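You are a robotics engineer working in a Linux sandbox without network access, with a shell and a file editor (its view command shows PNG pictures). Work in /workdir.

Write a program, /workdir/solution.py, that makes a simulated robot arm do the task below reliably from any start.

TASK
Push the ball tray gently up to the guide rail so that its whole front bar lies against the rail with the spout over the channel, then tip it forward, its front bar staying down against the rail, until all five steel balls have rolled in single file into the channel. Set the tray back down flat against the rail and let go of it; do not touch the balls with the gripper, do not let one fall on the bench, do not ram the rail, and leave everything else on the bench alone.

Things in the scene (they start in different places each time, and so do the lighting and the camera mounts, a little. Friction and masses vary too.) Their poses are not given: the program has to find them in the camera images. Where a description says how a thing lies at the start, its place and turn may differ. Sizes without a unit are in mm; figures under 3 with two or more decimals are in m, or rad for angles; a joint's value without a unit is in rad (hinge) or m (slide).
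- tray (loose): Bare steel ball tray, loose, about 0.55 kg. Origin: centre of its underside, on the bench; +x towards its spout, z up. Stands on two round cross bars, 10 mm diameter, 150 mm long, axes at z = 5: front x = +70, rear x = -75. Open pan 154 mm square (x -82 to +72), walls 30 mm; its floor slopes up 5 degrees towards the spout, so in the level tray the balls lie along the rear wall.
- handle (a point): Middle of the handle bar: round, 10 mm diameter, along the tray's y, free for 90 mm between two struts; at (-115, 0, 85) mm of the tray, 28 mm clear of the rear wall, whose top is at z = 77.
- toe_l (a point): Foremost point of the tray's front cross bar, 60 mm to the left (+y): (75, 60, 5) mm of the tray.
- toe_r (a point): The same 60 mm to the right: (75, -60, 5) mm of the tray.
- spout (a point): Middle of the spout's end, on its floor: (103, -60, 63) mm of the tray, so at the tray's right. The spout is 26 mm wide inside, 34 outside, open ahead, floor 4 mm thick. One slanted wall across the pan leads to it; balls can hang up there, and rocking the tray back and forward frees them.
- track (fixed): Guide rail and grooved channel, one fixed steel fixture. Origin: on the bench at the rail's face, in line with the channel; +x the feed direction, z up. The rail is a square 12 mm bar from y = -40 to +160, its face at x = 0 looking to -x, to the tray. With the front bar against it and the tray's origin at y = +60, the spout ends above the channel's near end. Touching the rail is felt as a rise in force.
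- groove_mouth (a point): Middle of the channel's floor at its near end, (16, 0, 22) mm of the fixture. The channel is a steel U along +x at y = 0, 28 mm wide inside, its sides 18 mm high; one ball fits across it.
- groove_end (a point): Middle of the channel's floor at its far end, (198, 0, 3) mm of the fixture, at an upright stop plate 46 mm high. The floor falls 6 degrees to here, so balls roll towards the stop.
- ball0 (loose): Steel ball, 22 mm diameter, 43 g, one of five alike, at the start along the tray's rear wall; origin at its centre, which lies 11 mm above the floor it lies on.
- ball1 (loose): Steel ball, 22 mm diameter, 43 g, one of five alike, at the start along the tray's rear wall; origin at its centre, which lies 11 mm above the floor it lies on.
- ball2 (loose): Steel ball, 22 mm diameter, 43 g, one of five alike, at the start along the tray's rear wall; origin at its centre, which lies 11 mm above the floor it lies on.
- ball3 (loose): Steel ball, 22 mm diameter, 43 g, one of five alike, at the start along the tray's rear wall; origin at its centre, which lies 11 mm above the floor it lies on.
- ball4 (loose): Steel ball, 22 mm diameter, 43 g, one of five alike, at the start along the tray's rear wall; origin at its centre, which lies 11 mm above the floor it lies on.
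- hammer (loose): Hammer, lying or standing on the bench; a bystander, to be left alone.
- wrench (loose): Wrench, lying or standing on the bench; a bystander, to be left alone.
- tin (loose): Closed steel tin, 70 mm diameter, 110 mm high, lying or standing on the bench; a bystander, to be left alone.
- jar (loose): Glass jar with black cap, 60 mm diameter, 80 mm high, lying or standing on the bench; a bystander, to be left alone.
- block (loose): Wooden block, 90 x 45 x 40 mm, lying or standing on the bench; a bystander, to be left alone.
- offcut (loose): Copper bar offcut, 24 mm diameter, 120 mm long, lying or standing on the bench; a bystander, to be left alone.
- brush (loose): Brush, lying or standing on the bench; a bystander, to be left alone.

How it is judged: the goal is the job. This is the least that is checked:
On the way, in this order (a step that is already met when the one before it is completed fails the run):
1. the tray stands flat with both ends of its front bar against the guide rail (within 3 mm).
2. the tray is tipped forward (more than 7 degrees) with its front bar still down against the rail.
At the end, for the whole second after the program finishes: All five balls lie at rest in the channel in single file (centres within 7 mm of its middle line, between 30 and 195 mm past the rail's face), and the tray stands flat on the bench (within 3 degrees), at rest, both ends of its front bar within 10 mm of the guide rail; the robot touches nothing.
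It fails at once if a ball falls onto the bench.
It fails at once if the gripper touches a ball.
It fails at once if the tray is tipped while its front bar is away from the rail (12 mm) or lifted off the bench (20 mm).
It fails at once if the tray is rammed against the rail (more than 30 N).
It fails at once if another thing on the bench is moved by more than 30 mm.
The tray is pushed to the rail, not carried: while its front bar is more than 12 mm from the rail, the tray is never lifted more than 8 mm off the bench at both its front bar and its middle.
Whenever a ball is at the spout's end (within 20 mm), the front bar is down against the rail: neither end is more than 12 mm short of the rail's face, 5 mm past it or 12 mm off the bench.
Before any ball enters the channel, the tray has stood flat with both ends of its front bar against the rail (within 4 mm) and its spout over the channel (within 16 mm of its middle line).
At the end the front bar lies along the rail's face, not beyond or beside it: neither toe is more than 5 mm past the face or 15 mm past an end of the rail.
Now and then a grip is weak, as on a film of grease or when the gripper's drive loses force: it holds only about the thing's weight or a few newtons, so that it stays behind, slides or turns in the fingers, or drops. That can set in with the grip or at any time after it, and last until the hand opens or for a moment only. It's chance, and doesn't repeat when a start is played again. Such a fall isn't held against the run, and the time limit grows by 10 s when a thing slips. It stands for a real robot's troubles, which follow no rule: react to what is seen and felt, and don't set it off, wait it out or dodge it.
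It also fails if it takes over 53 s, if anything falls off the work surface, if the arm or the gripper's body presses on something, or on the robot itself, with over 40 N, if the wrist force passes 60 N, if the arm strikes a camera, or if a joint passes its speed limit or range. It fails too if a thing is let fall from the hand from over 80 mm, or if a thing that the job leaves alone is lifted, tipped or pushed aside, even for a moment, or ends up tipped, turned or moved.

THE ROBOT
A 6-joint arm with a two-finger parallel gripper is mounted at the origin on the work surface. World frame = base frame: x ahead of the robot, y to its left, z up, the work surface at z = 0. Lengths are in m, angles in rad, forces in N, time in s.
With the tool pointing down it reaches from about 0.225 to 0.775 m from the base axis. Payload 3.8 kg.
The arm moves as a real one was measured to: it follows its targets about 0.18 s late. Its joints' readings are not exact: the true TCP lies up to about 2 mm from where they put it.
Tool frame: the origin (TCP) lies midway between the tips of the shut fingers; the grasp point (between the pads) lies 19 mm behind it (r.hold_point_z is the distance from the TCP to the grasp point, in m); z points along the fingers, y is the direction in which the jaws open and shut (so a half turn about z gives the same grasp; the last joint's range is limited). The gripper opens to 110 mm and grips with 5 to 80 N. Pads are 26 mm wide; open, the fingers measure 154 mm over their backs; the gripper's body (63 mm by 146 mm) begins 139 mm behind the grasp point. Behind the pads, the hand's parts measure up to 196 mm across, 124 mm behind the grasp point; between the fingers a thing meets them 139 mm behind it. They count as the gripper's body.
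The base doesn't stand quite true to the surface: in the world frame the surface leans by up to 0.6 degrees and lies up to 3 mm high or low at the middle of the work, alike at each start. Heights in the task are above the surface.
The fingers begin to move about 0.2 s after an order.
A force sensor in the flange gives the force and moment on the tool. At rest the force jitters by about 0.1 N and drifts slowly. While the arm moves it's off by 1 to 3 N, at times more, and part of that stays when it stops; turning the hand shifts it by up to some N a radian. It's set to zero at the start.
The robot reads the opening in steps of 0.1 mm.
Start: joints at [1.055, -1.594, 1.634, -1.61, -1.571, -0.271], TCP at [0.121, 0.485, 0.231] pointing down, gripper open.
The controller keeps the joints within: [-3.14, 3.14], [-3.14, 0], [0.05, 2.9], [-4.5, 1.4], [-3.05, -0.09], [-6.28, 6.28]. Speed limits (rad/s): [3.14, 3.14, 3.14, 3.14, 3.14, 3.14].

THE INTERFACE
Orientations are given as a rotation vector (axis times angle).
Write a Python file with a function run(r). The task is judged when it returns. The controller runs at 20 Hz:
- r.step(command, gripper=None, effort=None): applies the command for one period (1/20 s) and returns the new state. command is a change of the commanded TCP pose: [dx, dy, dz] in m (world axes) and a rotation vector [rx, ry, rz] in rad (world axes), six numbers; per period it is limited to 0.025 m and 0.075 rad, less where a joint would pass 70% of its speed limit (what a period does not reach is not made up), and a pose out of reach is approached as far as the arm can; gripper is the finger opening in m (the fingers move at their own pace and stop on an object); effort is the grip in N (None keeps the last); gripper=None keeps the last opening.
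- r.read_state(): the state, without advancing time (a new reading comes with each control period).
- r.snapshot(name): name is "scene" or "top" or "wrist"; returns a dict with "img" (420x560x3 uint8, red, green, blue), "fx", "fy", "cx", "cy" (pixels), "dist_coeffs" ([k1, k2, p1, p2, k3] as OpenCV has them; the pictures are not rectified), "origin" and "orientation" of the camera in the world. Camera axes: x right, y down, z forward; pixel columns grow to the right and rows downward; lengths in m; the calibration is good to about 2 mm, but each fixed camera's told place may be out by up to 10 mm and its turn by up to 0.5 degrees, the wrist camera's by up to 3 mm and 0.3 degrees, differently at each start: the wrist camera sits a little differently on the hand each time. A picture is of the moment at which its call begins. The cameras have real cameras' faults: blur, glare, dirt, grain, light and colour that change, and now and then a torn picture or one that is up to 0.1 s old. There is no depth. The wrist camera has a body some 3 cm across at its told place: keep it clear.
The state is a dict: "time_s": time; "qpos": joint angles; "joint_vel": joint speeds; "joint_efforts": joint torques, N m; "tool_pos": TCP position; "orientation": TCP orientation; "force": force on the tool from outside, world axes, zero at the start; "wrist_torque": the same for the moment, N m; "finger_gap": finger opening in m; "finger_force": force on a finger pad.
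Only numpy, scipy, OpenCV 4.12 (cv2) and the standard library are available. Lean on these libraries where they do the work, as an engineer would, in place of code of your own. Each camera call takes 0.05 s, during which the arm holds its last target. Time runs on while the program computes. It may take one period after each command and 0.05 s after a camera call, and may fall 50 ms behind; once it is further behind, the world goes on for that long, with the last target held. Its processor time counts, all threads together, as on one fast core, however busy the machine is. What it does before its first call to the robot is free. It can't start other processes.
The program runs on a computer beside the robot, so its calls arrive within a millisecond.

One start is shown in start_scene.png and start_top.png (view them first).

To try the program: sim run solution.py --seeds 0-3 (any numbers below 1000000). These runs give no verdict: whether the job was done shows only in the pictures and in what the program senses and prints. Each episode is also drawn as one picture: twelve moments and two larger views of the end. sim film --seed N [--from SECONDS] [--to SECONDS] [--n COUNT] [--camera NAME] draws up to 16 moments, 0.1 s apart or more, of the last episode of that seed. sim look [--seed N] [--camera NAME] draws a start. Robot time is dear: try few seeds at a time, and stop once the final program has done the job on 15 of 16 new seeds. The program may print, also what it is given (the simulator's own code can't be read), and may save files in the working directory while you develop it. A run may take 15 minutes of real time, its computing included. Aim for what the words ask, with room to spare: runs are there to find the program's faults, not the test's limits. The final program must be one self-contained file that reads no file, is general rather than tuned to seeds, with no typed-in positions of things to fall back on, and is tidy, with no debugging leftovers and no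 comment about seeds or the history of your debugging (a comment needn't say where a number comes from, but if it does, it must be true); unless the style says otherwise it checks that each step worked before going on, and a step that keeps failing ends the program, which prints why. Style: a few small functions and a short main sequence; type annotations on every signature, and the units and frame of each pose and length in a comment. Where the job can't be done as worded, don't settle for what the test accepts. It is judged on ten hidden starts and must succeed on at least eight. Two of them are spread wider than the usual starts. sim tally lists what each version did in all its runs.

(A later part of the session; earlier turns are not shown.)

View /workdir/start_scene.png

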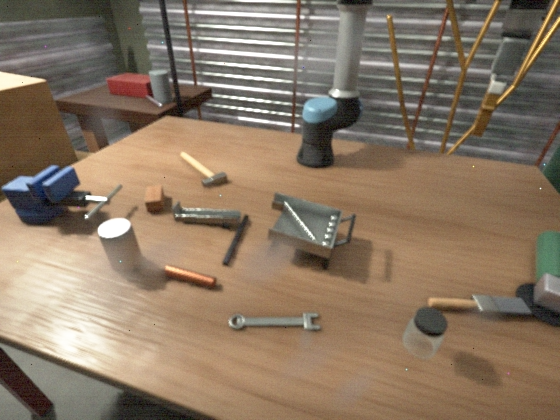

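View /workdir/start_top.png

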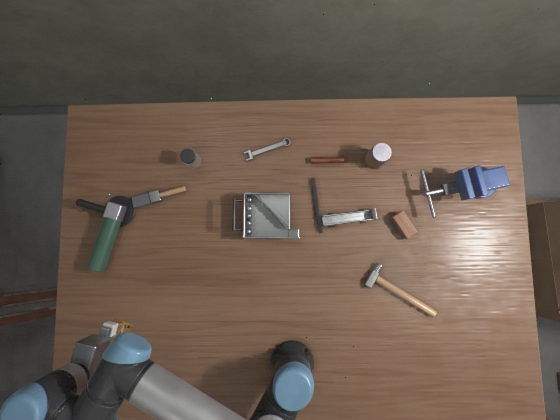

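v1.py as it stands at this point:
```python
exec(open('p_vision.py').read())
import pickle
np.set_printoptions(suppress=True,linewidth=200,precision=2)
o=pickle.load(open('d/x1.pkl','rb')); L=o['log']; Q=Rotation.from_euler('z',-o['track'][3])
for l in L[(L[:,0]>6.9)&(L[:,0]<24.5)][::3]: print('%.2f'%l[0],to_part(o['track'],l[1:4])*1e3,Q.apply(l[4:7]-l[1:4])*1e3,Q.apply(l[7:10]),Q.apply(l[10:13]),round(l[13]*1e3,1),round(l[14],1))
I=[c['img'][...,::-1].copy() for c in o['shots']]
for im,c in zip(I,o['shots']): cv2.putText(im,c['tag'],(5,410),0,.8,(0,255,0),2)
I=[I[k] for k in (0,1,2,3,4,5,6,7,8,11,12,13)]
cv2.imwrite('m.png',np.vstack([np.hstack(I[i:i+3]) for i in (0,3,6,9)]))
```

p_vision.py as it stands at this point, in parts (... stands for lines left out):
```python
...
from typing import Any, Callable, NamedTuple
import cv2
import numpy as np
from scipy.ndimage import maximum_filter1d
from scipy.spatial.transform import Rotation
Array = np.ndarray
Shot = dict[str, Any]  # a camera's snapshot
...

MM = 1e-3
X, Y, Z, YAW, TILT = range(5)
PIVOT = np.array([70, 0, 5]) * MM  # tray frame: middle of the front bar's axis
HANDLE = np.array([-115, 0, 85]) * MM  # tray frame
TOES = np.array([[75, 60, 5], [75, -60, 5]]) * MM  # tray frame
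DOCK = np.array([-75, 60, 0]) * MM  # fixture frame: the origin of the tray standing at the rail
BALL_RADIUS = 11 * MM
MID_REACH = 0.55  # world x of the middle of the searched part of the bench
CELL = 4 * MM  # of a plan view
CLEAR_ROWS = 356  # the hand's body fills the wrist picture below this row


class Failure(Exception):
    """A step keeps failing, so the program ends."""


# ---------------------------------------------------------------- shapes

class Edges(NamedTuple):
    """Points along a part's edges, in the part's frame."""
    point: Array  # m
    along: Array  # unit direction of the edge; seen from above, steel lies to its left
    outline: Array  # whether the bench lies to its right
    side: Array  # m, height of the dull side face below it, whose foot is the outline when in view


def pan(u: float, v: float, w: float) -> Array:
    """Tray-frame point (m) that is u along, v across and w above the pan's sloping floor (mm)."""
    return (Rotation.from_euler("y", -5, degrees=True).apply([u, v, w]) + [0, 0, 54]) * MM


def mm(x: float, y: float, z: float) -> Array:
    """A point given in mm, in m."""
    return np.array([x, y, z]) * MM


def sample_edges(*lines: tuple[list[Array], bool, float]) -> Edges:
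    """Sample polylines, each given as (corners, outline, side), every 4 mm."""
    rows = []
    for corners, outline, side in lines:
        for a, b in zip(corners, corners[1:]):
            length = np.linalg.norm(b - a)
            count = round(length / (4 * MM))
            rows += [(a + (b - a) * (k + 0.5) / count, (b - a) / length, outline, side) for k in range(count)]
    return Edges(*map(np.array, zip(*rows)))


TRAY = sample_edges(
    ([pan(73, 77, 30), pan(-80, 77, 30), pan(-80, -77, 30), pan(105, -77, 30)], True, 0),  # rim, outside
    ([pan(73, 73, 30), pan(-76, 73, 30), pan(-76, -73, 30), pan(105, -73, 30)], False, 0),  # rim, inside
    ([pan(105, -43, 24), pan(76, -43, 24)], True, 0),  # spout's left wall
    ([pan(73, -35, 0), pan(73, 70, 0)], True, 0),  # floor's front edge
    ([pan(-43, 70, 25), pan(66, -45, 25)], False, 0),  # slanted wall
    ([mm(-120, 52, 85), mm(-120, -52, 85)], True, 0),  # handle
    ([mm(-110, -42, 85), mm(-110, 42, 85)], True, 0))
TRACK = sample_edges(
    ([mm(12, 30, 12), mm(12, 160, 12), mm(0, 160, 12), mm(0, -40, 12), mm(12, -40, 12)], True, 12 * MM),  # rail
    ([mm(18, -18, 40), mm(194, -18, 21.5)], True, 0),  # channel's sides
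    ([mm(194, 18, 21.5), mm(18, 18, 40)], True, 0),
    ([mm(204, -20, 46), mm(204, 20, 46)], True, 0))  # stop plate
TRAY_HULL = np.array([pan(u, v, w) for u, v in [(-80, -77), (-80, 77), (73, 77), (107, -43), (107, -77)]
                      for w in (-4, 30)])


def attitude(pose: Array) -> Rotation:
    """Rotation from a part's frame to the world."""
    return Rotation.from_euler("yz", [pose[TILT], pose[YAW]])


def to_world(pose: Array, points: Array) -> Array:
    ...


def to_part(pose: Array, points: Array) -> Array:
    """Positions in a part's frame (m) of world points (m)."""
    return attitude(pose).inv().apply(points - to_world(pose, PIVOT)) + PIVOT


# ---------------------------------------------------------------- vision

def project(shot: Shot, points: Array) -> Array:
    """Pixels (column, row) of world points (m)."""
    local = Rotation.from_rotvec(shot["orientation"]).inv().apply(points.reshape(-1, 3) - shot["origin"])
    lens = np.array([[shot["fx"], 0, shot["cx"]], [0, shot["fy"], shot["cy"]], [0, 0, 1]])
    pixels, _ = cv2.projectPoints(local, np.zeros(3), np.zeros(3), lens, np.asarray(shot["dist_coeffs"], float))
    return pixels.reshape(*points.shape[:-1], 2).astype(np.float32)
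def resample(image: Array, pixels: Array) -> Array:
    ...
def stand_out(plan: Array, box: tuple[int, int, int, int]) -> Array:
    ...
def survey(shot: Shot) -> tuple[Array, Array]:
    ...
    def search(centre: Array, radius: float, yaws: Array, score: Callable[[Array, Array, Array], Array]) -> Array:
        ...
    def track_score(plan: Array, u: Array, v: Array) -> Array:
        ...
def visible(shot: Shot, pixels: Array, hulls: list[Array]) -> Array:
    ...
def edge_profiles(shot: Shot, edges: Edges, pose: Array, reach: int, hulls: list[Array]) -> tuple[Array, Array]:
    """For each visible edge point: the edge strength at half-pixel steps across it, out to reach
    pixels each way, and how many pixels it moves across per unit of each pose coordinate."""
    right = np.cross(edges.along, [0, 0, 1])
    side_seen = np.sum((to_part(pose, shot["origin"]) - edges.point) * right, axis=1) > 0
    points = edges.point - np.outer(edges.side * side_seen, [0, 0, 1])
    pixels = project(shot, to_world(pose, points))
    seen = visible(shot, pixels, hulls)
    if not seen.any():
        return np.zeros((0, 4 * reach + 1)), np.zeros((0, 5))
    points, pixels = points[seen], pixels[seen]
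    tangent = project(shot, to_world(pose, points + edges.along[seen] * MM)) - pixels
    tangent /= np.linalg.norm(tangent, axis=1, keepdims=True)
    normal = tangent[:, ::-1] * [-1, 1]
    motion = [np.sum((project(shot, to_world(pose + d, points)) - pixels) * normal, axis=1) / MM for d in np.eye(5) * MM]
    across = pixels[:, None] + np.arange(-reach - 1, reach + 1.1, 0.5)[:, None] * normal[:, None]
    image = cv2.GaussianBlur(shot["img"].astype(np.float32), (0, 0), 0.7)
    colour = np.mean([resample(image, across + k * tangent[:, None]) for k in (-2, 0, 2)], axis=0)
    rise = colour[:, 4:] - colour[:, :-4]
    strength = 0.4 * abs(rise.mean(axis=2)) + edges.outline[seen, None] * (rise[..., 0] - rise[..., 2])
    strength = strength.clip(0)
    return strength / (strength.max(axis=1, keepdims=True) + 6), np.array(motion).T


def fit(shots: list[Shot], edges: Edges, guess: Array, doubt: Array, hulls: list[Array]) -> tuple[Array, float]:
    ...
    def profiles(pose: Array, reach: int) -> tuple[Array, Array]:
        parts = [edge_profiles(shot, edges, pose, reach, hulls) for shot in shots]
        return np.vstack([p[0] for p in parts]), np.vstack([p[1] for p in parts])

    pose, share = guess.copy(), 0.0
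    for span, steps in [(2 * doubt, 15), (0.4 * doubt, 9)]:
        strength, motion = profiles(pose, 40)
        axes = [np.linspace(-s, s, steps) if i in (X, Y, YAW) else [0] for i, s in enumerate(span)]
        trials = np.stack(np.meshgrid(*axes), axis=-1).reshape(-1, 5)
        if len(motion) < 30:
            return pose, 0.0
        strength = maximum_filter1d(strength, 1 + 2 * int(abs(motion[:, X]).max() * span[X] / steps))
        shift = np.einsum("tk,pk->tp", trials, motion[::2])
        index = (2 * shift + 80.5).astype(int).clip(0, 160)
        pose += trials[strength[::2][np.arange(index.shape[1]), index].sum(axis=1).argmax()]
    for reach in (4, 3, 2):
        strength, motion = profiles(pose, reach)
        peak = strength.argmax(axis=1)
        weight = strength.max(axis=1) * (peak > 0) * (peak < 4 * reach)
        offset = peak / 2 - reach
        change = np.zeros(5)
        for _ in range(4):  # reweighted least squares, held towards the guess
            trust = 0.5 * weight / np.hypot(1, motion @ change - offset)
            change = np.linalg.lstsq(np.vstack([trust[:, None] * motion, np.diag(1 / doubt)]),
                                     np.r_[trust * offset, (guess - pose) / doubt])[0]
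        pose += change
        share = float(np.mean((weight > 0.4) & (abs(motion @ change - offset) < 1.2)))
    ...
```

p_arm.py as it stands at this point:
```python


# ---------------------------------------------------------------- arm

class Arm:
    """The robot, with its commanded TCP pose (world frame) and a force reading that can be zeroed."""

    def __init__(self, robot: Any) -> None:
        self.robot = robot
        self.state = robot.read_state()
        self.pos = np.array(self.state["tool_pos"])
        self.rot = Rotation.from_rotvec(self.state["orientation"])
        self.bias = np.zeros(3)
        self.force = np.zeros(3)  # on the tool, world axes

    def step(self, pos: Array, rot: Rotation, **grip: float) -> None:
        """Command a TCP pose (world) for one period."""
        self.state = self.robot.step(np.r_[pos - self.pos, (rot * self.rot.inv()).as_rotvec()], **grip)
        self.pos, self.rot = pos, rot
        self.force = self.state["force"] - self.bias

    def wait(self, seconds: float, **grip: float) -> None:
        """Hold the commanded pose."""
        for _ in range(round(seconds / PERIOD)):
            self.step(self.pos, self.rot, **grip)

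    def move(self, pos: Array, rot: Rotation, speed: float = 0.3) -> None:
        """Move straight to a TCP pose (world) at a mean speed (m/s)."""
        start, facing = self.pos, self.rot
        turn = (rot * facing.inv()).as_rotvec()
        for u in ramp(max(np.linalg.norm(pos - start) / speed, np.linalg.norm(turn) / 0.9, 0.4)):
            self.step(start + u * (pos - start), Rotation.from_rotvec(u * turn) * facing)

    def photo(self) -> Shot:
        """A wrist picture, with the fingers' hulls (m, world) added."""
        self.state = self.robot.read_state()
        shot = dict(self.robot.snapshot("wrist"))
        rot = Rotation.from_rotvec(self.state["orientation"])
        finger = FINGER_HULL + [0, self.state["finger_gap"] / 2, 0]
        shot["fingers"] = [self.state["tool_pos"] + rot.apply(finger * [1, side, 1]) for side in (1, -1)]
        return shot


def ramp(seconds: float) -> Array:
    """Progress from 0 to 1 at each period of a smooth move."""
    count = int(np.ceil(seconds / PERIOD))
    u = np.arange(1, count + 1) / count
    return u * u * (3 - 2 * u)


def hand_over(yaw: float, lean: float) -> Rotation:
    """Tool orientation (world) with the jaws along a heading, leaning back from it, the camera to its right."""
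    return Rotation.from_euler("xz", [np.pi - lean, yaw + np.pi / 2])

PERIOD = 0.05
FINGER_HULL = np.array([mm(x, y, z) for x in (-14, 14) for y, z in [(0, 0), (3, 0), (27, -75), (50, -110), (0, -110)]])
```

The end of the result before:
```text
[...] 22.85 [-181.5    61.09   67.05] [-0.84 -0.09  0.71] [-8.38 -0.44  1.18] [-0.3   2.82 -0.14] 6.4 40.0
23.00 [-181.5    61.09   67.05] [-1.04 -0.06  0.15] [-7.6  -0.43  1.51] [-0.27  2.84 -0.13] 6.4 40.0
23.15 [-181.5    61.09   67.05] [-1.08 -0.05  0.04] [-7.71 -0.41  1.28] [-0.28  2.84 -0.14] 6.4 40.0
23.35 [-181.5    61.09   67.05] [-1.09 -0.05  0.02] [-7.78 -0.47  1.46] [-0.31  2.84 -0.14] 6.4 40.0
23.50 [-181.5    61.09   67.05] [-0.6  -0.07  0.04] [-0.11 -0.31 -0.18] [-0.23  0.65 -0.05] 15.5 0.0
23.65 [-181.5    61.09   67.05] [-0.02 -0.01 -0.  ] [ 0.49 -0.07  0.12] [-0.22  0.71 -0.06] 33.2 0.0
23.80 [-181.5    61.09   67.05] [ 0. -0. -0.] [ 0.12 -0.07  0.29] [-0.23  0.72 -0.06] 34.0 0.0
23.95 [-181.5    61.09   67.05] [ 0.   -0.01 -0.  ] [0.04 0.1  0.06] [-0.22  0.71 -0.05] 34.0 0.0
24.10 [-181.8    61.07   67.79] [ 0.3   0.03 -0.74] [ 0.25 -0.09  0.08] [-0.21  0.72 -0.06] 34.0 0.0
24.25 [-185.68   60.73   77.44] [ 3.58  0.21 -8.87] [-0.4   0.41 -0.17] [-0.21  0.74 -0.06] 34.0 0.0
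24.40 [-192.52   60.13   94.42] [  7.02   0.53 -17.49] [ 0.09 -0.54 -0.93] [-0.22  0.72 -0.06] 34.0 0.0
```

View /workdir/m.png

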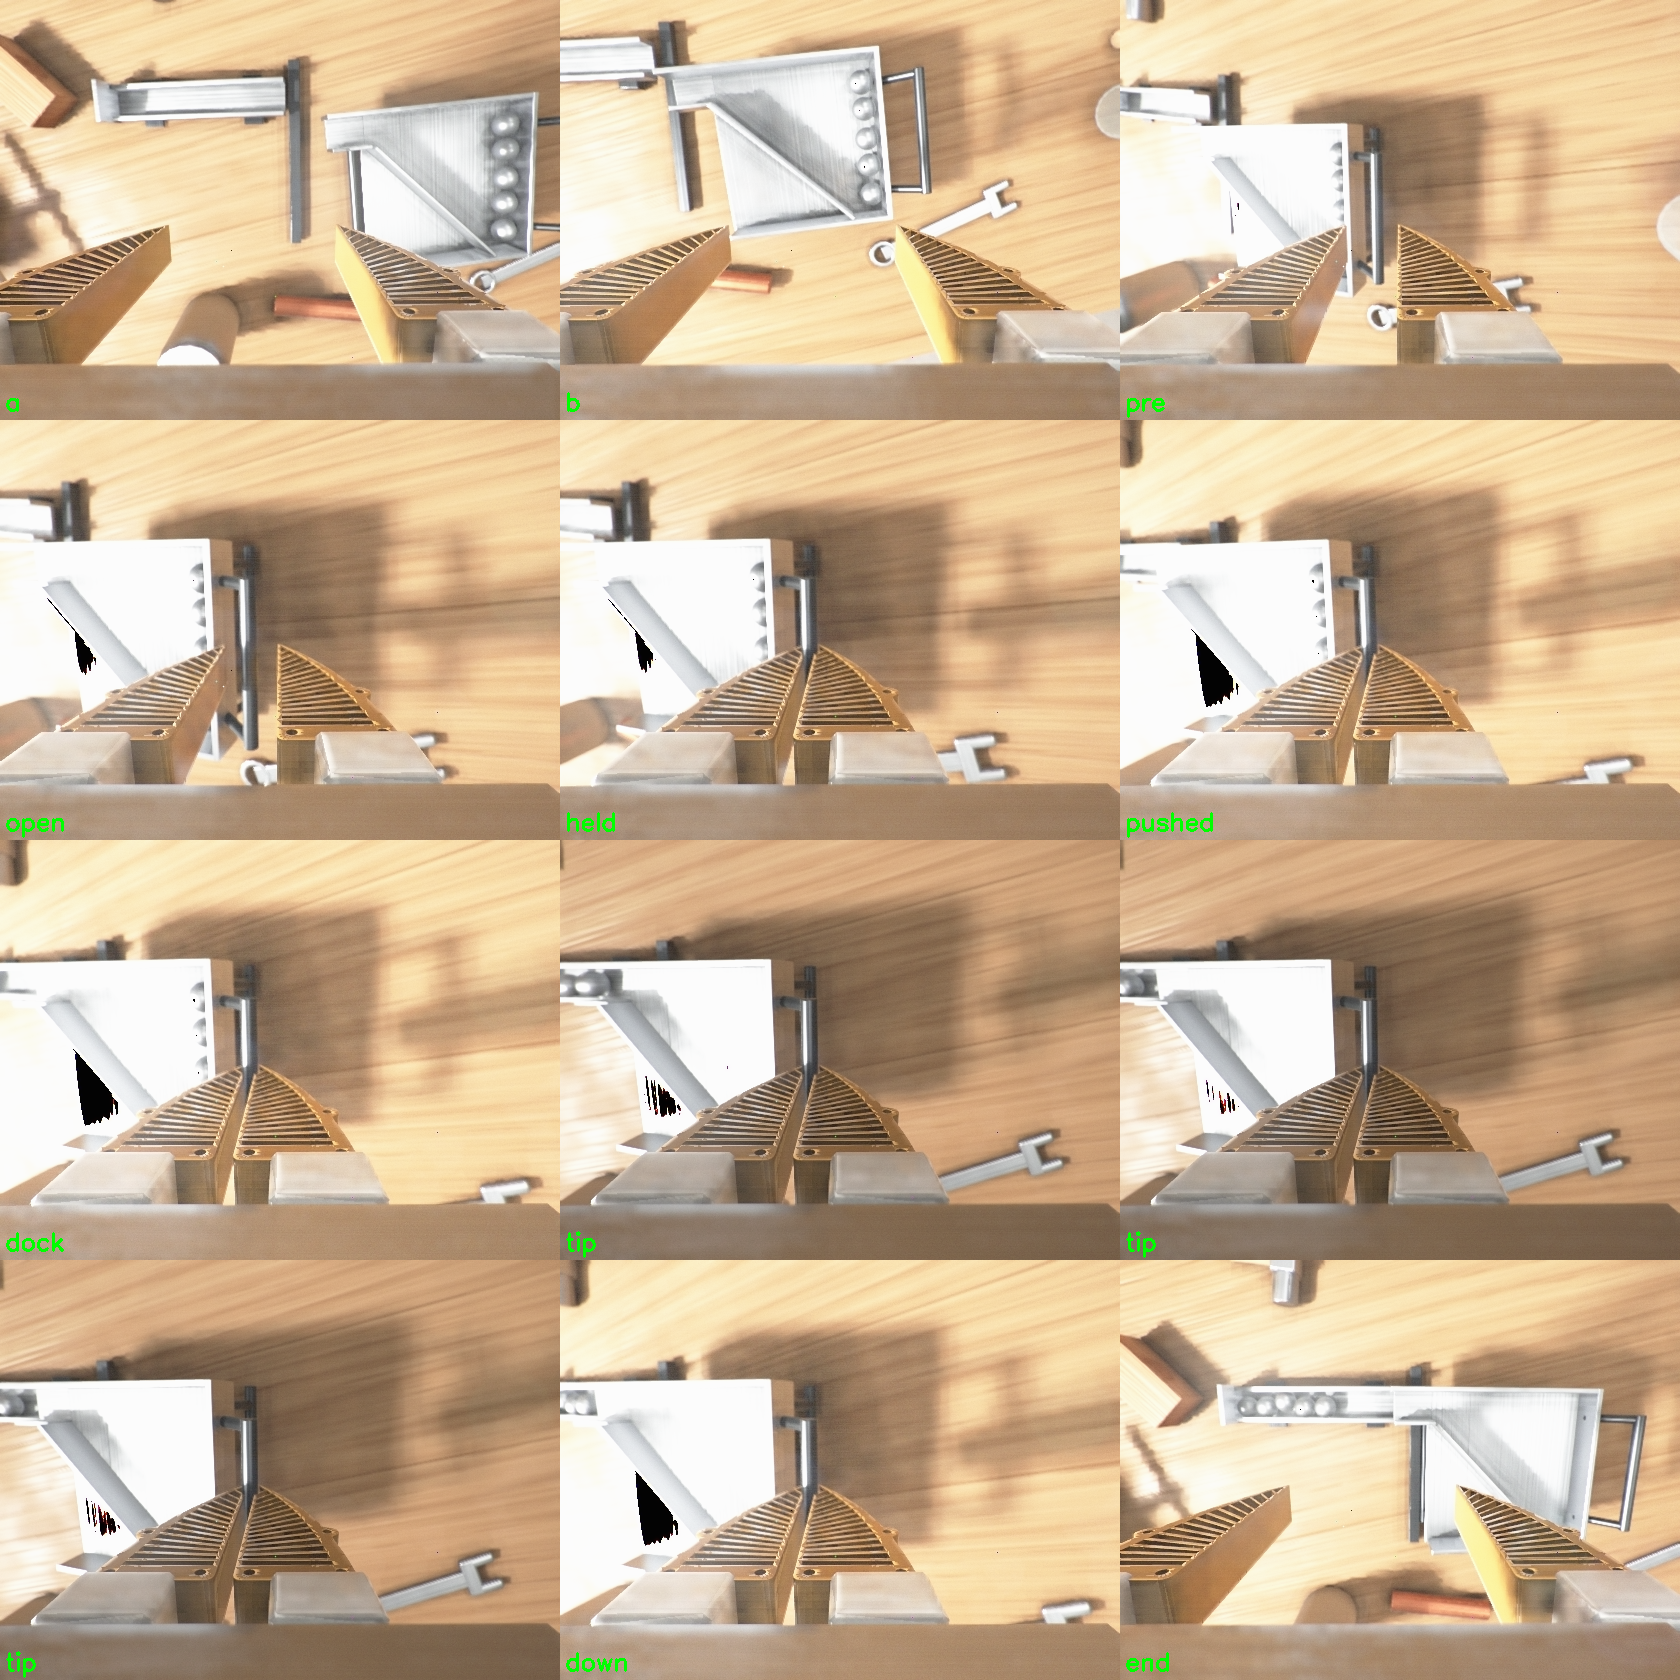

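```bash
cd /workdir; cat > v2.py <<'E'
exec(open('p_vision.py').read())
import pickle
np.set_printoptions(suppress=True,linewidth=200,precision=4)
o=pickle.load(open('d/x1.pkl','rb')); S=o['shots']; track=o['track']
D=np.array([.004,.004,.001,.015,.001]); I=[]
dock=track.copy(); dock[:3]=to_world(track,DOCK)
pre=dock.copy(); pre[:3]=to_world(track,DOCK-[.012,0,0])
for k,g,x0,y0 in [(1,o['tray'],100,30),(4,o['tray'],0,90),(5,pre,0,90),(6,dock,0,90),(12,dock,0,90),(13,dock,250,100)]:
    c=S[k]; p,q=fit([c],TRAY,g,D,[]); print(c['tag'],to_part(track,to_world(p,mm(103,-60,63)))*1e3,to_part(track,to_world(p,HANDLE))*1e3,np.degrees(p[3]-track[3]),q)
    im=cv2.resize(c['img'][y0:y0+200,x0:x0+290,::-1],None,fx=3,fy=3,interpolation=cv2.INTER_CUBIC)
    for u,v in project(c,to_world(p,TRAY.point)): cv2.circle(im,(int((u-x0+.5)*3),int((v-y0+.5)*3)),1,(0,200,0))
    for u,v in project(c,to_world(track,TRACK.point)): cv2.circle(im,(int((u-x0+.5)*3),int((v-y0+.5)*3)),1,(0,0,255))
    I.append(im)
cv2.imwrite('m.png',np.vstack([np.hstack(I[i:i+2]) for i in (0,2,4)]))
E
python3 v2.py
```

View /workdir/m.png

```text
b [-24.3473  38.4434  62.7874] [-246.837    78.8896   84.4766] 5.083218652273463 0.7134831460674157
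held [-24.9015  37.1244  62.7935] [-247.2853   78.1543   84.4729] 4.932830765917279 0.4097560975609756
pushed [15.4971 -2.841  63.0543] [-202.5238   57.0851   85.0495] 0.019429089168713515 0.47115384615384615
dock [26.4629 -3.2294 63.3604] [-191.6126   56.5024   85.3418] 0.07047384507039758 0.5215311004784688
down [26.0632 -4.2955 63.4566] [-191.778    56.2859   85.4371] -0.15284464327537958 0.4375
end [26.7638  0.5693 63.7056] [-190.8044   62.1047   85.7383] -0.40395897893528154 0.8925925925925926
```

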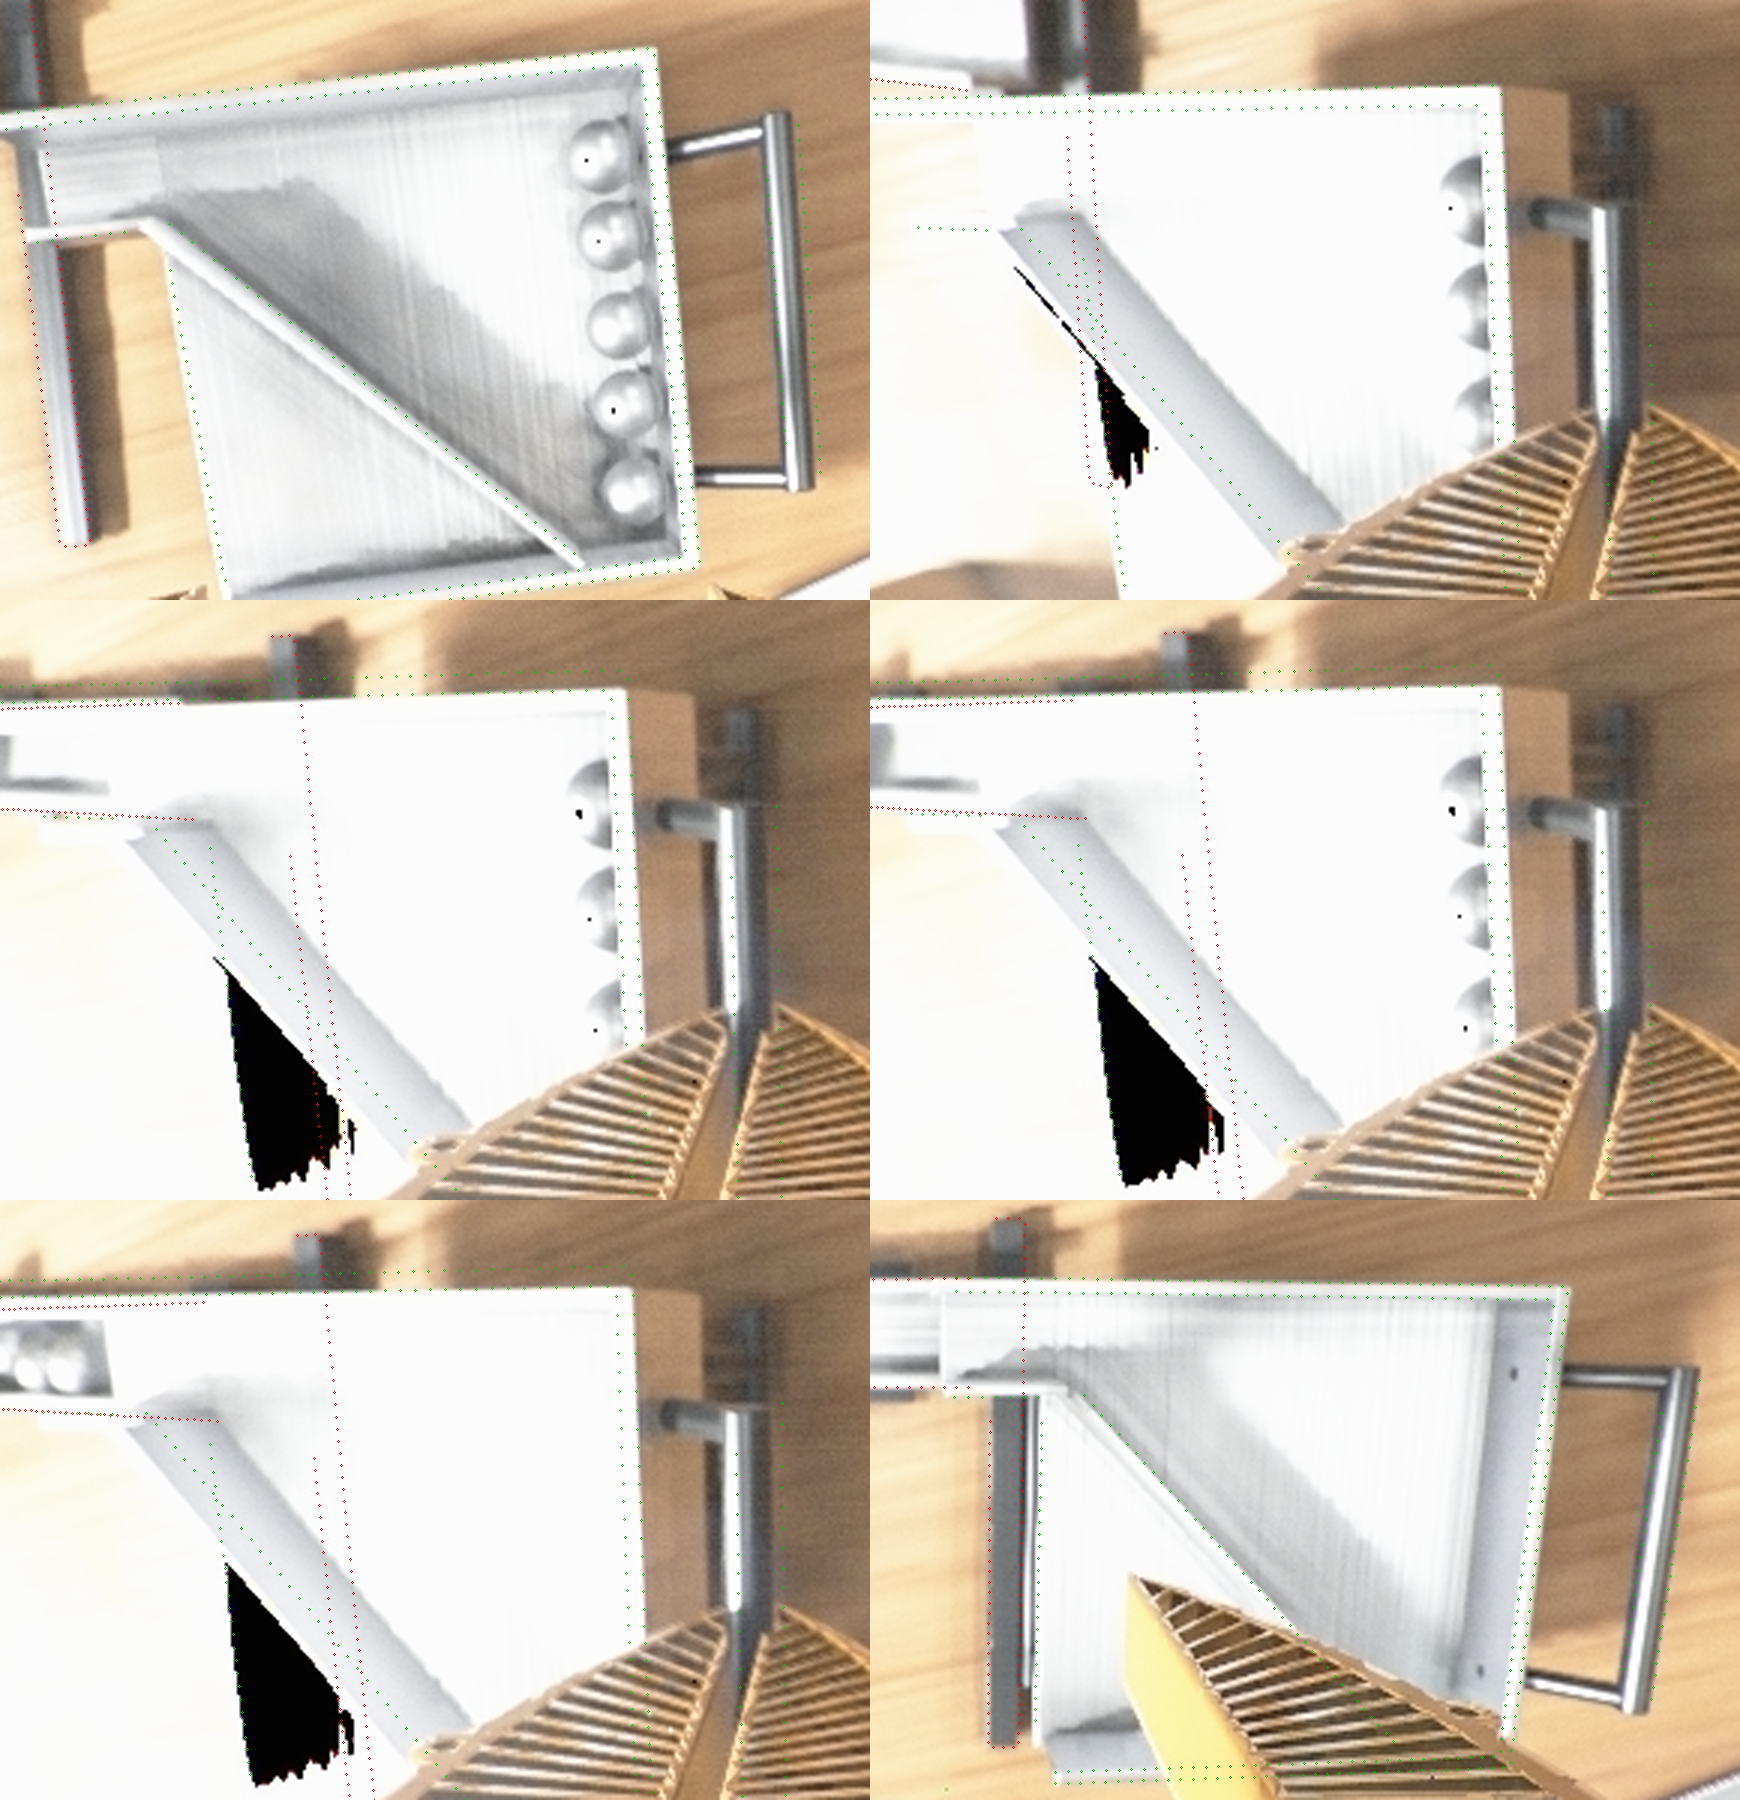

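```bash
cd /workdir; python3 - <<'E'
s=open('p_vision.py').read()
s=s.replace('''    outline: Array  # whether the bench lies to its right
''','').replace("steel lies to its left","steel lies to its left and wood to its right")
i=s.index('def sample_edges'); j=s.index('def attitude')
s=s[:i]+'''def sample_edges(*lines: tuple[list[Array], float]) -> Edges:
    """Sample polylines, each given as (corners, side) in m, every 3 mm."""
    rows = []
    for corners, side in lines:
        for a, b in zip(corners, corners[1:]):
            length = np.linalg.norm(b - a)
            count = round(length / (3 * MM))
            rows += [(a + (b - a) * (k + 0.5) / count, (b - a) / length, side) for k in range(count)]
    return Edges(*map(np.array, zip(*rows)))


TRAY = sample_edges(
    ([pan(72, 77, 30), pan(-82, 77, 30), pan(-82, -77, 30), pan(80, -77, 30)], 0),  # rim
    ([pan(72, -10, 0), pan(72, 70, 0)], 0),  # floor's front edge
    ([mm(-120, 52, 85), mm(-120, -52, 85)], 0),  # handle
    ([mm(-110, -42, 85), mm(-110, 42, 85)], 0))
TRACK = sample_edges(
    ([mm(12, 30, 12), mm(12, 160, 12), mm(0, 160, 12), mm(0, -40, 12), mm(12, -40, 12)], 12 * MM),  # rail
    ([mm(18, -18, 40), mm(194, -18, 21.5)], 0),  # channel's sides
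    ([mm(194, 18, 21.5), mm(18, 18, 40)], 0),
    ([mm(204, -20, 46), mm(204, 20, 46)], 0))  # stop plate
TRAY_HULL = np.array([pan(u, v, w) for u, v in [(-82, -77), (-82, 77), (72, 77), (108, -43), (108, -77)]
                      for w in (-4, 30)])  # m, tray frame
FINGER_HULL = np.array([mm(x, y, z) for x in (-14, 14) for y, z in
                        [(0, 0), (3, 0), (27, -75), (50, -110), (0, -110)]])  # m, tool frame, a shut finger


'''+s[j:]
s=s.replace('''    strength = 0.4 * abs(rise.mean(axis=2)) + edges.outline[seen, None] * (rise[..., 0] - rise[..., 2])
    strength = strength.clip(0)
''','''    strength = (rise[..., 0] - rise[..., 2] + 0.3 * abs(rise.mean(axis=2))).clip(0)
''')
s=s.replace('''    motion = [np.sum((project(shot, to_world(pose + d, points)) - pixels) * normal, axis=1) / MM for d in np.eye(5) * MM]
''','''    motion = [np.sum((project(shot, to_world(shifted(pose, nudge), points)) - pixels) * normal, axis=1) / MM
              for nudge in np.eye(5) * MM]
''')
s=s.replace('''# ---------------------------------------------------------------- vision
''','''def shifted(pose: Array, change: Array) -> Array:
    """A pose plus a change whose x and y run along the part's own heading."""
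    return pose + np.r_[Rotation.from_euler("z", pose[YAW]).apply(change[:3]), change[3:]]


def difference(pose: Array, base: Array) -> Array:
    """The change that shifts base to pose."""
    change = pose - base
    return np.r_[Rotation.from_euler("z", -base[YAW]).apply(change[:3]), change[3:]]


# ---------------------------------------------------------------- vision
''')
s=s.replace("pose += trials[strength[::2][np.arange(index.shape[1]), index].sum(axis=1).argmax()]","pose = shifted(pose, trials[strength[::2][np.arange(index.shape[1]), index].sum(axis=1).argmax()])")
s=s.replace("(guess - pose) / doubt","difference(guess, pose) / doubt").replace("        pose += change\n","        pose = shifted(pose, change)\n")
s=s.replace('''class Failure(Exception):
    """A step keeps failing, so the program ends."""
''','''class Setback(Exception):
    """A step went wrong; the tray is to be let go and looked at again."""
''')
s=s.replace("CELL = 4","""PERIOD = 0.05
GRIP = 40.0  # N
AJAR = 28 * MM  # finger opening that fits between the handle and the rear wall
LEAN = np.radians(22)  # of the hand, back from the tray, which brings the spout into the wrist camera's view
STANDOFF = 10 * MM  # from the rail, where the tray is lined up
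PRESS = 6.0  # N, keeps the front bar against the rail
POUR = np.radians(13)
FROM_SURVEY = np.array([14 * MM, 14 * MM, 4 * MM, 0.05, 0.003])  # how far a pose may be out
IN_HAND = np.array([1.5 * MM, 7 * MM, 0.5 * MM, 0.025, 0.002])
CELL = 4""")
open('p_vision.py','w').write(s)
s=open('p_arm.py').read(); s=s[:s.index("\nPERIOD = 0.05")]; open('p_arm.py','w').write(s)
E
cat > p_job.py <<'E'


class Hold:
    """The tray in the hand: its commanded pose, and the TCP's pose in the tray frame."""

    def __init__(self, arm: Arm, tray: Array) -> None:
        self.arm = arm
        self.assume(tray)

    def assume(self, tray: Array) -> None:
        """Take the tray to be at this pose now."""
        self.tray = self.seen = tray
        self.pos = to_part(tray, self.arm.pos)
        self.rot = attitude(tray).inv() * self.arm.rot

    def carry(self, tray: Array) -> None:
        """Command a pose of the tray for one period."""
        self.tray = tray
        self.arm.step(to_world(tray, self.pos), attitude(tray) * self.rot)

    def push(self) -> float:
        """Force (N) with which the hand pushes along the tray's heading."""
        return -float(self.arm.force[:2] @ [np.cos(self.tray[YAW]), np.sin(self.tray[YAW])])

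    def check(self) -> None:
        """Raise a Setback unless the handle is firmly between the pads."""
        gap, force = self.arm.state["finger_gap"], self.arm.state["finger_force"]
        if not 3 * MM < gap < 11 * MM or force < GRIP / 2:
            raise Setback(f"no firm grip on the handle (opening {gap / MM:.1f} mm, {force:.0f} N)")

    def measure(self) -> None:
        """See where the flat tray has got to. Unseen, it is trusted for a short way only."""
        self.arm.wait(0.35)
        for _ in range(3):
            tray, share = fit([self.arm.photo()], TRAY, self.tray, IN_HAND, [])
            if share > 0.35:
                self.assume(tray)
                return
        if np.linalg.norm((self.tray - self.seen)[:2]) > 2 * STANDOFF:
            raise Setback("the tray is not seen where the hand should have taken it")


# ---------------------------------------------------------------- the job

def look_down(arm: Arm, point: Array, yaw: float) -> Shot:
    """A wrist picture with the TCP above a point of the bench (m, world)."""
    arm.move(np.r_[point[:2], 0.17], hand_over(yaw, 0))
    arm.wait(0.45)
    return arm.photo()


def locate(arm: Arm) -> tuple[Array, Array]:
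    """Poses of the tray and the fixture."""
    home = arm.pos, arm.rot
    for aside in (0, -30, 30):  # mm: another viewpoint has another glare
        tray, track = survey(arm.robot.snapshot("top"))
        shots = [look_down(arm, to_world(track, mm(40 + aside, 110, 0)), track[YAW]),
                 look_down(arm, to_world(tray, mm(-20 + aside, 50, 0)), track[YAW])]
        tray, tray_share = fit(shots, TRAY, tray, FROM_SURVEY, [])
        track, track_share = fit(shots, TRACK, track, FROM_SURVEY, [to_world(tray, TRAY_HULL)])
        if min(tray_share, track_share) > 0.45:
            return tray, track
        arm.move(*home)
        arm.wait(0.3)
    raise Setback("the tray and the fixture were not found")


def grasp(hold: Hold) -> None:
    """Close the fingers on the middle of the handle."""
    arm, tray = hold.arm, hold.tray
    rot = hand_over(tray[YAW], LEAN)
    inward = rot.apply([0, 0, 1])
    goal = to_world(tray, HANDLE) + arm.robot.hold_point_z * inward
    arm.wait(PERIOD, gripper=AJAR, effort=GRIP)
    arm.move(goal - 0.05 * inward, rot)
    arm.wait(0.2)
    arm.bias = np.array(arm.state["force"])
    for u in ramp(1.2):
        arm.step(goal - 0.05 * (1 - u) * inward, rot)
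        if np.linalg.norm(arm.force) > 10:
            raise Setback("the fingers met something on the way to the handle")
    arm.wait(0.3)
    arm.bias = np.array(arm.state["force"])
    arm.wait(0.4, gripper=0.0)
    hold.assume(tray)
    hold.measure()
    hold.check()


def slide(hold: Hold, goal: Array) -> None:
    """Push the flat tray over the bench to a pose, easing up where the bench rises."""
    start, way = hold.tray, (goal - hold.tray) * [1, 1, 0, 1, 0]
    for u in ramp(max(np.linalg.norm(way[:2]) / 0.035, abs(way[YAW]) / 0.12, 0.4)):
        tray = start + u * way
        tray[Z] = hold.tray[Z] + 0.02 * MM * np.clip(hold.arm.force[2] - 3, 0, 5)
        hold.carry(tray)
        hold.check()
        if np.linalg.norm(hold.arm.force) > 18:
            raise Setback("the tray is blocked on its way to the rail")


def misfit(tray: Array, track: Array) -> tuple[float, float, float]:
    """Front bar's mean gap to the rail, difference between its ends' gaps, spout's offset from the channel (m)."""
    left, right, spout = to_part(track, to_world(tray, np.vstack([TOES, SPOUT])))
    return -(left[X] + right[X]) / 2, abs(left[X] - right[X]), abs(spout[Y])


def dock(hold: Hold, track: Array) -> None:
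    """Line the tray up just short of the rail, then push until the rail is felt."""
    for _ in range(3):
        slide(hold, shifted(track, np.r_[DOCK - [STANDOFF, 0, 0], 0, 0]))
        hold.measure()
        _, skew, offset = misfit(hold.tray, track)
        if skew < 1.5 * MM and offset < 2 * MM:
            break
    pushes = []
    while len(pushes) < 12 or hold.push() < np.median(pushes[5:]) + 5:
        hold.carry(shifted(hold.tray, np.array([0.3 * MM, 0, 0, 0, 0])))
        hold.check()
        pushes.append(hold.push())
        if misfit(hold.tray, track)[0] < -9 * MM or hold.push() > 18:
            raise Setback("the rail was not felt where it was seen")
    hold.measure()
    gap, skew, offset = misfit(hold.tray, track)
    if gap > 5 * MM or skew > 2.5 * MM or offset > 4 * MM:
        raise Setback(f"the tray is not square at the rail (gap {gap / MM:.0f}, skew {skew / MM:.0f}, "
                      f"spout {offset / MM:.0f} mm off)")


def pivot(hold: Hold, tilt: float) -> None:
    """One period of turning the tray about its front bar, keeping that pressed to the rail."""
    advance = np.clip(0.02 * (PRESS - hold.push()), -0.4, 0.1) * MM
    hold.carry(shifted(hold.tray, np.array([advance, 0, 0, 0, tilt - hold.tray[TILT]])))


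def tip(hold: Hold, tilt: float, seconds: float) -> None:
    """Tip the docked tray to an angle, watching for a slip."""
    start = hold.tray[TILT]
    for u in ramp(seconds):
        pivot(hold, start + u * (tilt - start))
        hold.check()
        if abs(difference(hold.tray, hold.seen)[X]) > 6 * MM:
            raise Setback("the handle has slid in the fingers")


def pour(hold: Hold) -> None:
    for k in range(2):
        tip(hold, POUR, 2.5)
        for _ in range(4):
            tip(hold, POUR, 0.5)
            hold.arm.photo()
        if k==0:
            tip(hold, np.radians(2), 1.2)
            tip(hold, np.radians(2), 0.5)
            hold.arm.photo()


def let_go(hold: Hold) -> None:
    """Lower a tipped tray until the bench carries it, open the fingers and draw them back."""
    arm = hold.arm
    if hold.tray[TILT] > 0.01:
        rate = 0.0
        while hold.tray[TILT] > -0.03 and arm.force[2] < 7 and arm.state["finger_gap"] > 3 * MM:
            rate = min(rate + 0.02, np.clip(1.5 * hold.tray[TILT], 0.04, 0.15))  # rad/s
            pivot(hold, hold.tray[TILT] - rate * PERIOD)
    arm.move(np.array(arm.state["tool_pos"]), Rotation.from_rotvec(arm.state["orientation"]), 0.3, 0.1)
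    arm.wait(0.5, gripper=AJAR)
    arm.move(arm.pos - arm.rot.apply([0, 0, 0.06]), arm.rot, 0.1)
    arm.wait(PERIOD, gripper=0.11)


def inspect(arm: Arm, tray: Array, track: Array) -> tuple[Array, int]:
    shot = look_down(arm, to_world(tray, mm(100, 40, 0)), track[YAW])
    tray, share = fit([shot], TRAY, tray * [1, 1, 1, 1, 0], FROM_SURVEY * [1, 1, 0.3, 1, 1], [])
    return tray, 5


def run(r: Any) -> None:
    arm = Arm(r)
    tray, track = locate(arm)
    for _ in range(3):
        hold = Hold(arm, tray)
        try:
            grasp(hold)
            dock(hold, track)
            pour(hold)
            ok = True
        except Setback as why:
            print(why); ok = False
        let_go(hold)
        tray, balls = inspect(arm, hold.tray, track)
        if ok: return
E
sed -i 's/^BALL_RADIUS/SPOUT = np.array([103, -60, 63]) * MM  # tray frame\nBALL_RADIUS/' p_vision.py
python3 - <<'E'
s=open('/workdir/p_arm.py').read()
s=s.replace("speed: float = 0.3) -> None:","speed: float = 0.3, least: float = 0.4) -> None:").replace("/ 0.9, 0.4)","/ 0.9, least)").replace("at a mean speed (m/s).","at a mean speed (m/s), taking at least so many seconds.")
open('/workdir/p_arm.py','w').write(s)
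E
cat > hook.py <<'E'


# ---- development logging
import pickle, zlib, sys
np.set_printoptions(suppress=True,linewidth=200,precision=1)
_run=run; _L=dict(shots=[],log=[],fits=[],stage=''); _A=[]
def _wrap(name):
    f=globals()[name]
    def g(*a,**k):
        _L['stage']=name; t=_A[0].state['time_s'] if _A else 0
        out=f(*a,**k)
        if name=='locate': _L['tray'],_L['track']=out
        msg=f'{name} {t:.1f}-{_A[0].state["time_s"]:.1f}'
        if name=='inspect': msg+=f' misfit {np.array(misfit(out[0],_L["track"]))*1e3} {out[1:]}'
        if name=='locate': msg+=f' track {out[1][:3]*1e3} {np.degrees(out[1][3]):.0f} rel {difference(*out)*[1e3,1e3,1e3,57.3,57.3]}'
        if name in('dock','pour'): msg+=f' misfit {np.array(misfit(a[0].tray,_L["track"]))*1e3} F {a[0].arm.force}'
        if name=='let_go': msg+=f' tilt {np.degrees(a[0].tray[4]):.1f}'
        print(msg); return out
    globals()[name]=g
for _n in ('locate','grasp','dock','pour','let_go','inspect'): _wrap(_n)
_fit=fit
def fit(shots,edges,guess,doubt,hulls):
    p,q=_fit(shots,edges,guess,doubt,hulls)
    _L['fits'].append(([s['i'] for s in shots],edges is TRAY,guess.copy(),doubt,hulls,p.copy(),q))
    print('   fit','tray' if edges is TRAY else 'track',difference(p,guess)*[1e3,1e3,1e3,57.3,57.3],round(q,2)); return p,q
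_H=[]
_hi=Hold.__init__
def _hinit(s,*a): _hi(s,*a); _H[:]=[s]
Hold.__init__=_hinit
_ai,_as,_ap=Arm.__init__,Arm.step,Arm.photo
def _init(s,r): _ai(s,r); _A.append(s)
def _step(s,p,q,**k):
    _as(s,p,q,**k); st=s.state; _L['log'].append(np.r_[st['time_s'],p,st['tool_pos'],s.force,st['finger_gap'],st['finger_force'],_H[0].tray if _H else np.zeros(5)])
def _photo(s):
    c=_ap(s); c.update(i=len(_L['shots']),stage=_L['stage'],t=s.state['time_s'],tray=_H[0].tray.copy() if _H else None); _L['shots'].append(c); return c
Arm.__init__,Arm.step,Arm.photo=_init,_step,_photo
def run(r):
    try: _run(r)
    finally:
        _L['log']=np.array(_L['log']); name='%08x'%zlib.crc32(_L['shots'][0]['img'].tobytes()); print('saved',name); pickle.dump(_L,open(f'd/r_{name}.pkl','wb'))
E
cat p_vision.py p_arm.py p_job.py hook.py > dev.py; sim run dev.py --seeds 115,116,123,104,138 2>&1 | tee run1.txt
```

```text
seed 115: ran (31.31 s, 0.46 s of it while the program computed)
  peaks (forces smoothed over 0.04 s; joint_speed as a share of its limit): {'wrist_N': 11.22, 'joint_speed': 0.63}
  printed:
       fit tray [-2.6  4.5 -5.1 -0.3 -0. ] 0.82
       fit track [-0.2 11.3  4.5 -1.6  0. ] 0.76
    locate 0.0-4.6 track [592.9  -2.9   4.5] -86 rel [-146.5   31.7   -9.7   -4.7   -0. ]
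       fit tray [ 2.  -1.5  0.2 -0.1  0. ] 0.96
    grasp 4.6-7.6
       fit tray [-0.6 -1.9 -0.  -0.7  0. ] 0.84
       fit tray [ 0.1 -0.9 -0.1 -0.5  0. ] 0.87
       fit tray [-1.   1.8 -0.2  0.5  0. ] 0.75
    dock 7.6-13.2 misfit [-1.5  0.   0.9] F [ 1.8 11.   0.6]
    pour 13.2-24.4 misfit [-1.9  0.   0.9] F [0.9 6.  2.4]
    let_go 24.4-28.5 tilt -0.7
       fit tray [-2.4  0.6  0.7 -0.4  0.1] 0.84
    inspect 28.5-29.8 misfit [0.5 0.8 0.8] (5,)
    saved 4d36392c
seed 116: ran (31.11 s, 0.36 s of it while the program computed)
  peaks (forces smoothed over 0.04 s; joint_speed as a share of its limit): {'wrist_N': 12.9, 'joint_speed': 0.67}
  printed:
       fit tray [15.6 -1.6 -2.9 -1.5  0. ] 0.94
       fit track [12.5  2.   3.6  0.8  0.1] 0.78
    locate 0.0-4.7 track [542.4 -89.7   3.6] -77 rel [-142.7   66.4   -6.4    0.8   -0. ]
       fit tray [ 2.8 -2.   0.2  0.3  0. ] 0.88
    grasp 4.7-7.7
       fit tray [-0.2 -0.3 -0.1 -0.2  0. ] 0.89
       fit tray [-1.1 -0.1 -0.1 -0.  -0. ] 0.88
    dock 7.7-13.1 misfit [-6.7  0.4  0.9] F [-6.1 11.7  1.1]
    pour 13.1-24.3 misfit [-6.5  0.4  0.9] F [-0.4  6.   2.4]
    let_go 24.3-28.5 tilt -0.7
       fit tray [-1.5  3.   0.5 -0.1  0.1] 1.0
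    inspect 28.5-29.8 misfit [-4.8  0.6  2. ] (5,)
    saved 59dffbef
seed 123: ran (30.21 s, 0.41 s of it while the program computed)
  peaks (forces smoothed over 0.04 s; joint_speed as a share of its limit): {'wrist_N': 11.98, 'joint_speed': 0.63}
  printed:
       fit tray [ 5.5 -3.9 -1.3 -0.5  0. ] 0.97
       fit track [ 5.1 -3.1 -2.  -1.5  0. ] 0.97
    locate 0.0-4.5 track [581.9  14.7  -2. ] -83 rel [-144.3   56.2    0.8  -10.9    0. ]
       fit tray [ 1.8 -1.9  0.1 -0.1  0. ] 0.86
    grasp 4.5-7.5
       fit tray [-0.4 -0.2 -0.3  0.   0. ] 0.92
       fit tray [-1.   0.5 -0.3  0.1  0. ] 0.9
    dock 7.5-12.1 misfit [-1.2  0.2  0.4] F [ 1.  10.8  0.8]
    pour 12.1-23.3 misfit [-1.2  0.2  0.4] F [-0.5  6.2  2.2]
    let_go 23.3-27.4 tilt -0.7
       fit tray [-1.1  1.4  0.9 -0.2  0.1] 1.0
    inspect 27.4-28.7 misfit [0.3 0.3 1.4] (5,)
    saved 2f4f7c1c
seed 104: ran (31.68 s, 0.53 s of it while the program computed)
  peaks (forces smoothed over 0.04 s; joint_speed as a share of its limit): {'wrist_N': 10.09, 'joint_speed': 0.6}
  printed:
       fit tray [ 7.5 12.8 -2.1  0.4  0. ] 0.84
       fit track [ 6.9 12.8 -3.9  0.5  0. ] 0.97
    locate 0.0-5.0 track [ 532.1 -137.7   -3.9] -101 rel [-138.9   83.8    1.8    8.9    0. ]
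       fit tray [ 1.6 -0.8 -0.   0.1  0.1] 0.95
    grasp 5.0-8.1
       fit tray [ 0.2  1.1 -0.   0.5  0. ] 0.95
       fit tray [ 0.1  0.8 -0.   0.4  0. ] 0.95
       fit tray [-1.2 -0.6 -0.  -0.4 -0. ] 0.98
    dock 8.1-13.5 misfit [-1.8  0.1  0.1] F [ 3.5 10.5  0.7]
    pour 13.5-24.7 misfit [-1.5  0.1  0.1] F [1.8 5.5 2.5]
    let_go 24.7-29.0 tilt -1.2
       fit tray [-1.9  1.1  0.9 -0.3  0.1] 0.89
    inspect 29.0-30.3 misfit [0.4 0.6 0.8] (5,)
    saved ed32507e
seed 138: ran (32.43 s, 0.48 s of it while the program computed)
  peaks (forces smoothed over 0.04 s; joint_speed as a share of its limit): {'wrist_N': 11.91, 'joint_speed': 0.6}
  printed:
       fit tray [ 3.9 -0.6 -2.1 -0.3 -0. ] 0.97
       fit track [ 3.8  0.7 -2.4 -0.7  0. ] 0.87
    locate 0.0-4.7 track [553.9 -16.4  -2.4] -100 rel [-158.9   41.8    0.3  -11.6   -0. ]
       fit tray [ 4.3 -1.3  0.3  1.3  0.1] 0.48
    grasp 4.7-7.8
       fit tray [ 0.3 -1.6  0.1 -0.8  0. ] 0.63
       fit tray [ 0.7 -2.5  0.1 -1.6  0. ] 0.62
       fit tray [ 0.3 -0.1  0.2 -0.3 -0. ] 0.74
       fit tray [-0.7  1.4  0.   0.  -0. ] 0.74
    dock 7.8-14.4 misfit [-1.9  0.6  0.8] F [3.4 9.9 0.2]
    pour 14.4-25.5 misfit [-3.4  0.6  0.7] F [2.1 5.7 2.5]
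    let_go 25.5-29.8 tilt -1.0
       fit tray [-2.2  0.9 -0.  -0.1  0. ] 0.94
    inspect 29.8-31.1 misfit [-0.2  0.7  1.6] (5,)
    saved c904d8d4
seed 104 drawn, picture: /workdir/pics/film_8_104.png
seed 115 drawn, picture: /workdir/pics/film_8_115.png
seed 116 drawn, picture: /workdir/pics/film_8_116.png
seed 123 drawn, picture: /workdir/pics/film_8_123.png
seed 138 drawn, picture: /workdir/pics/film_8_138.png
5 run
```

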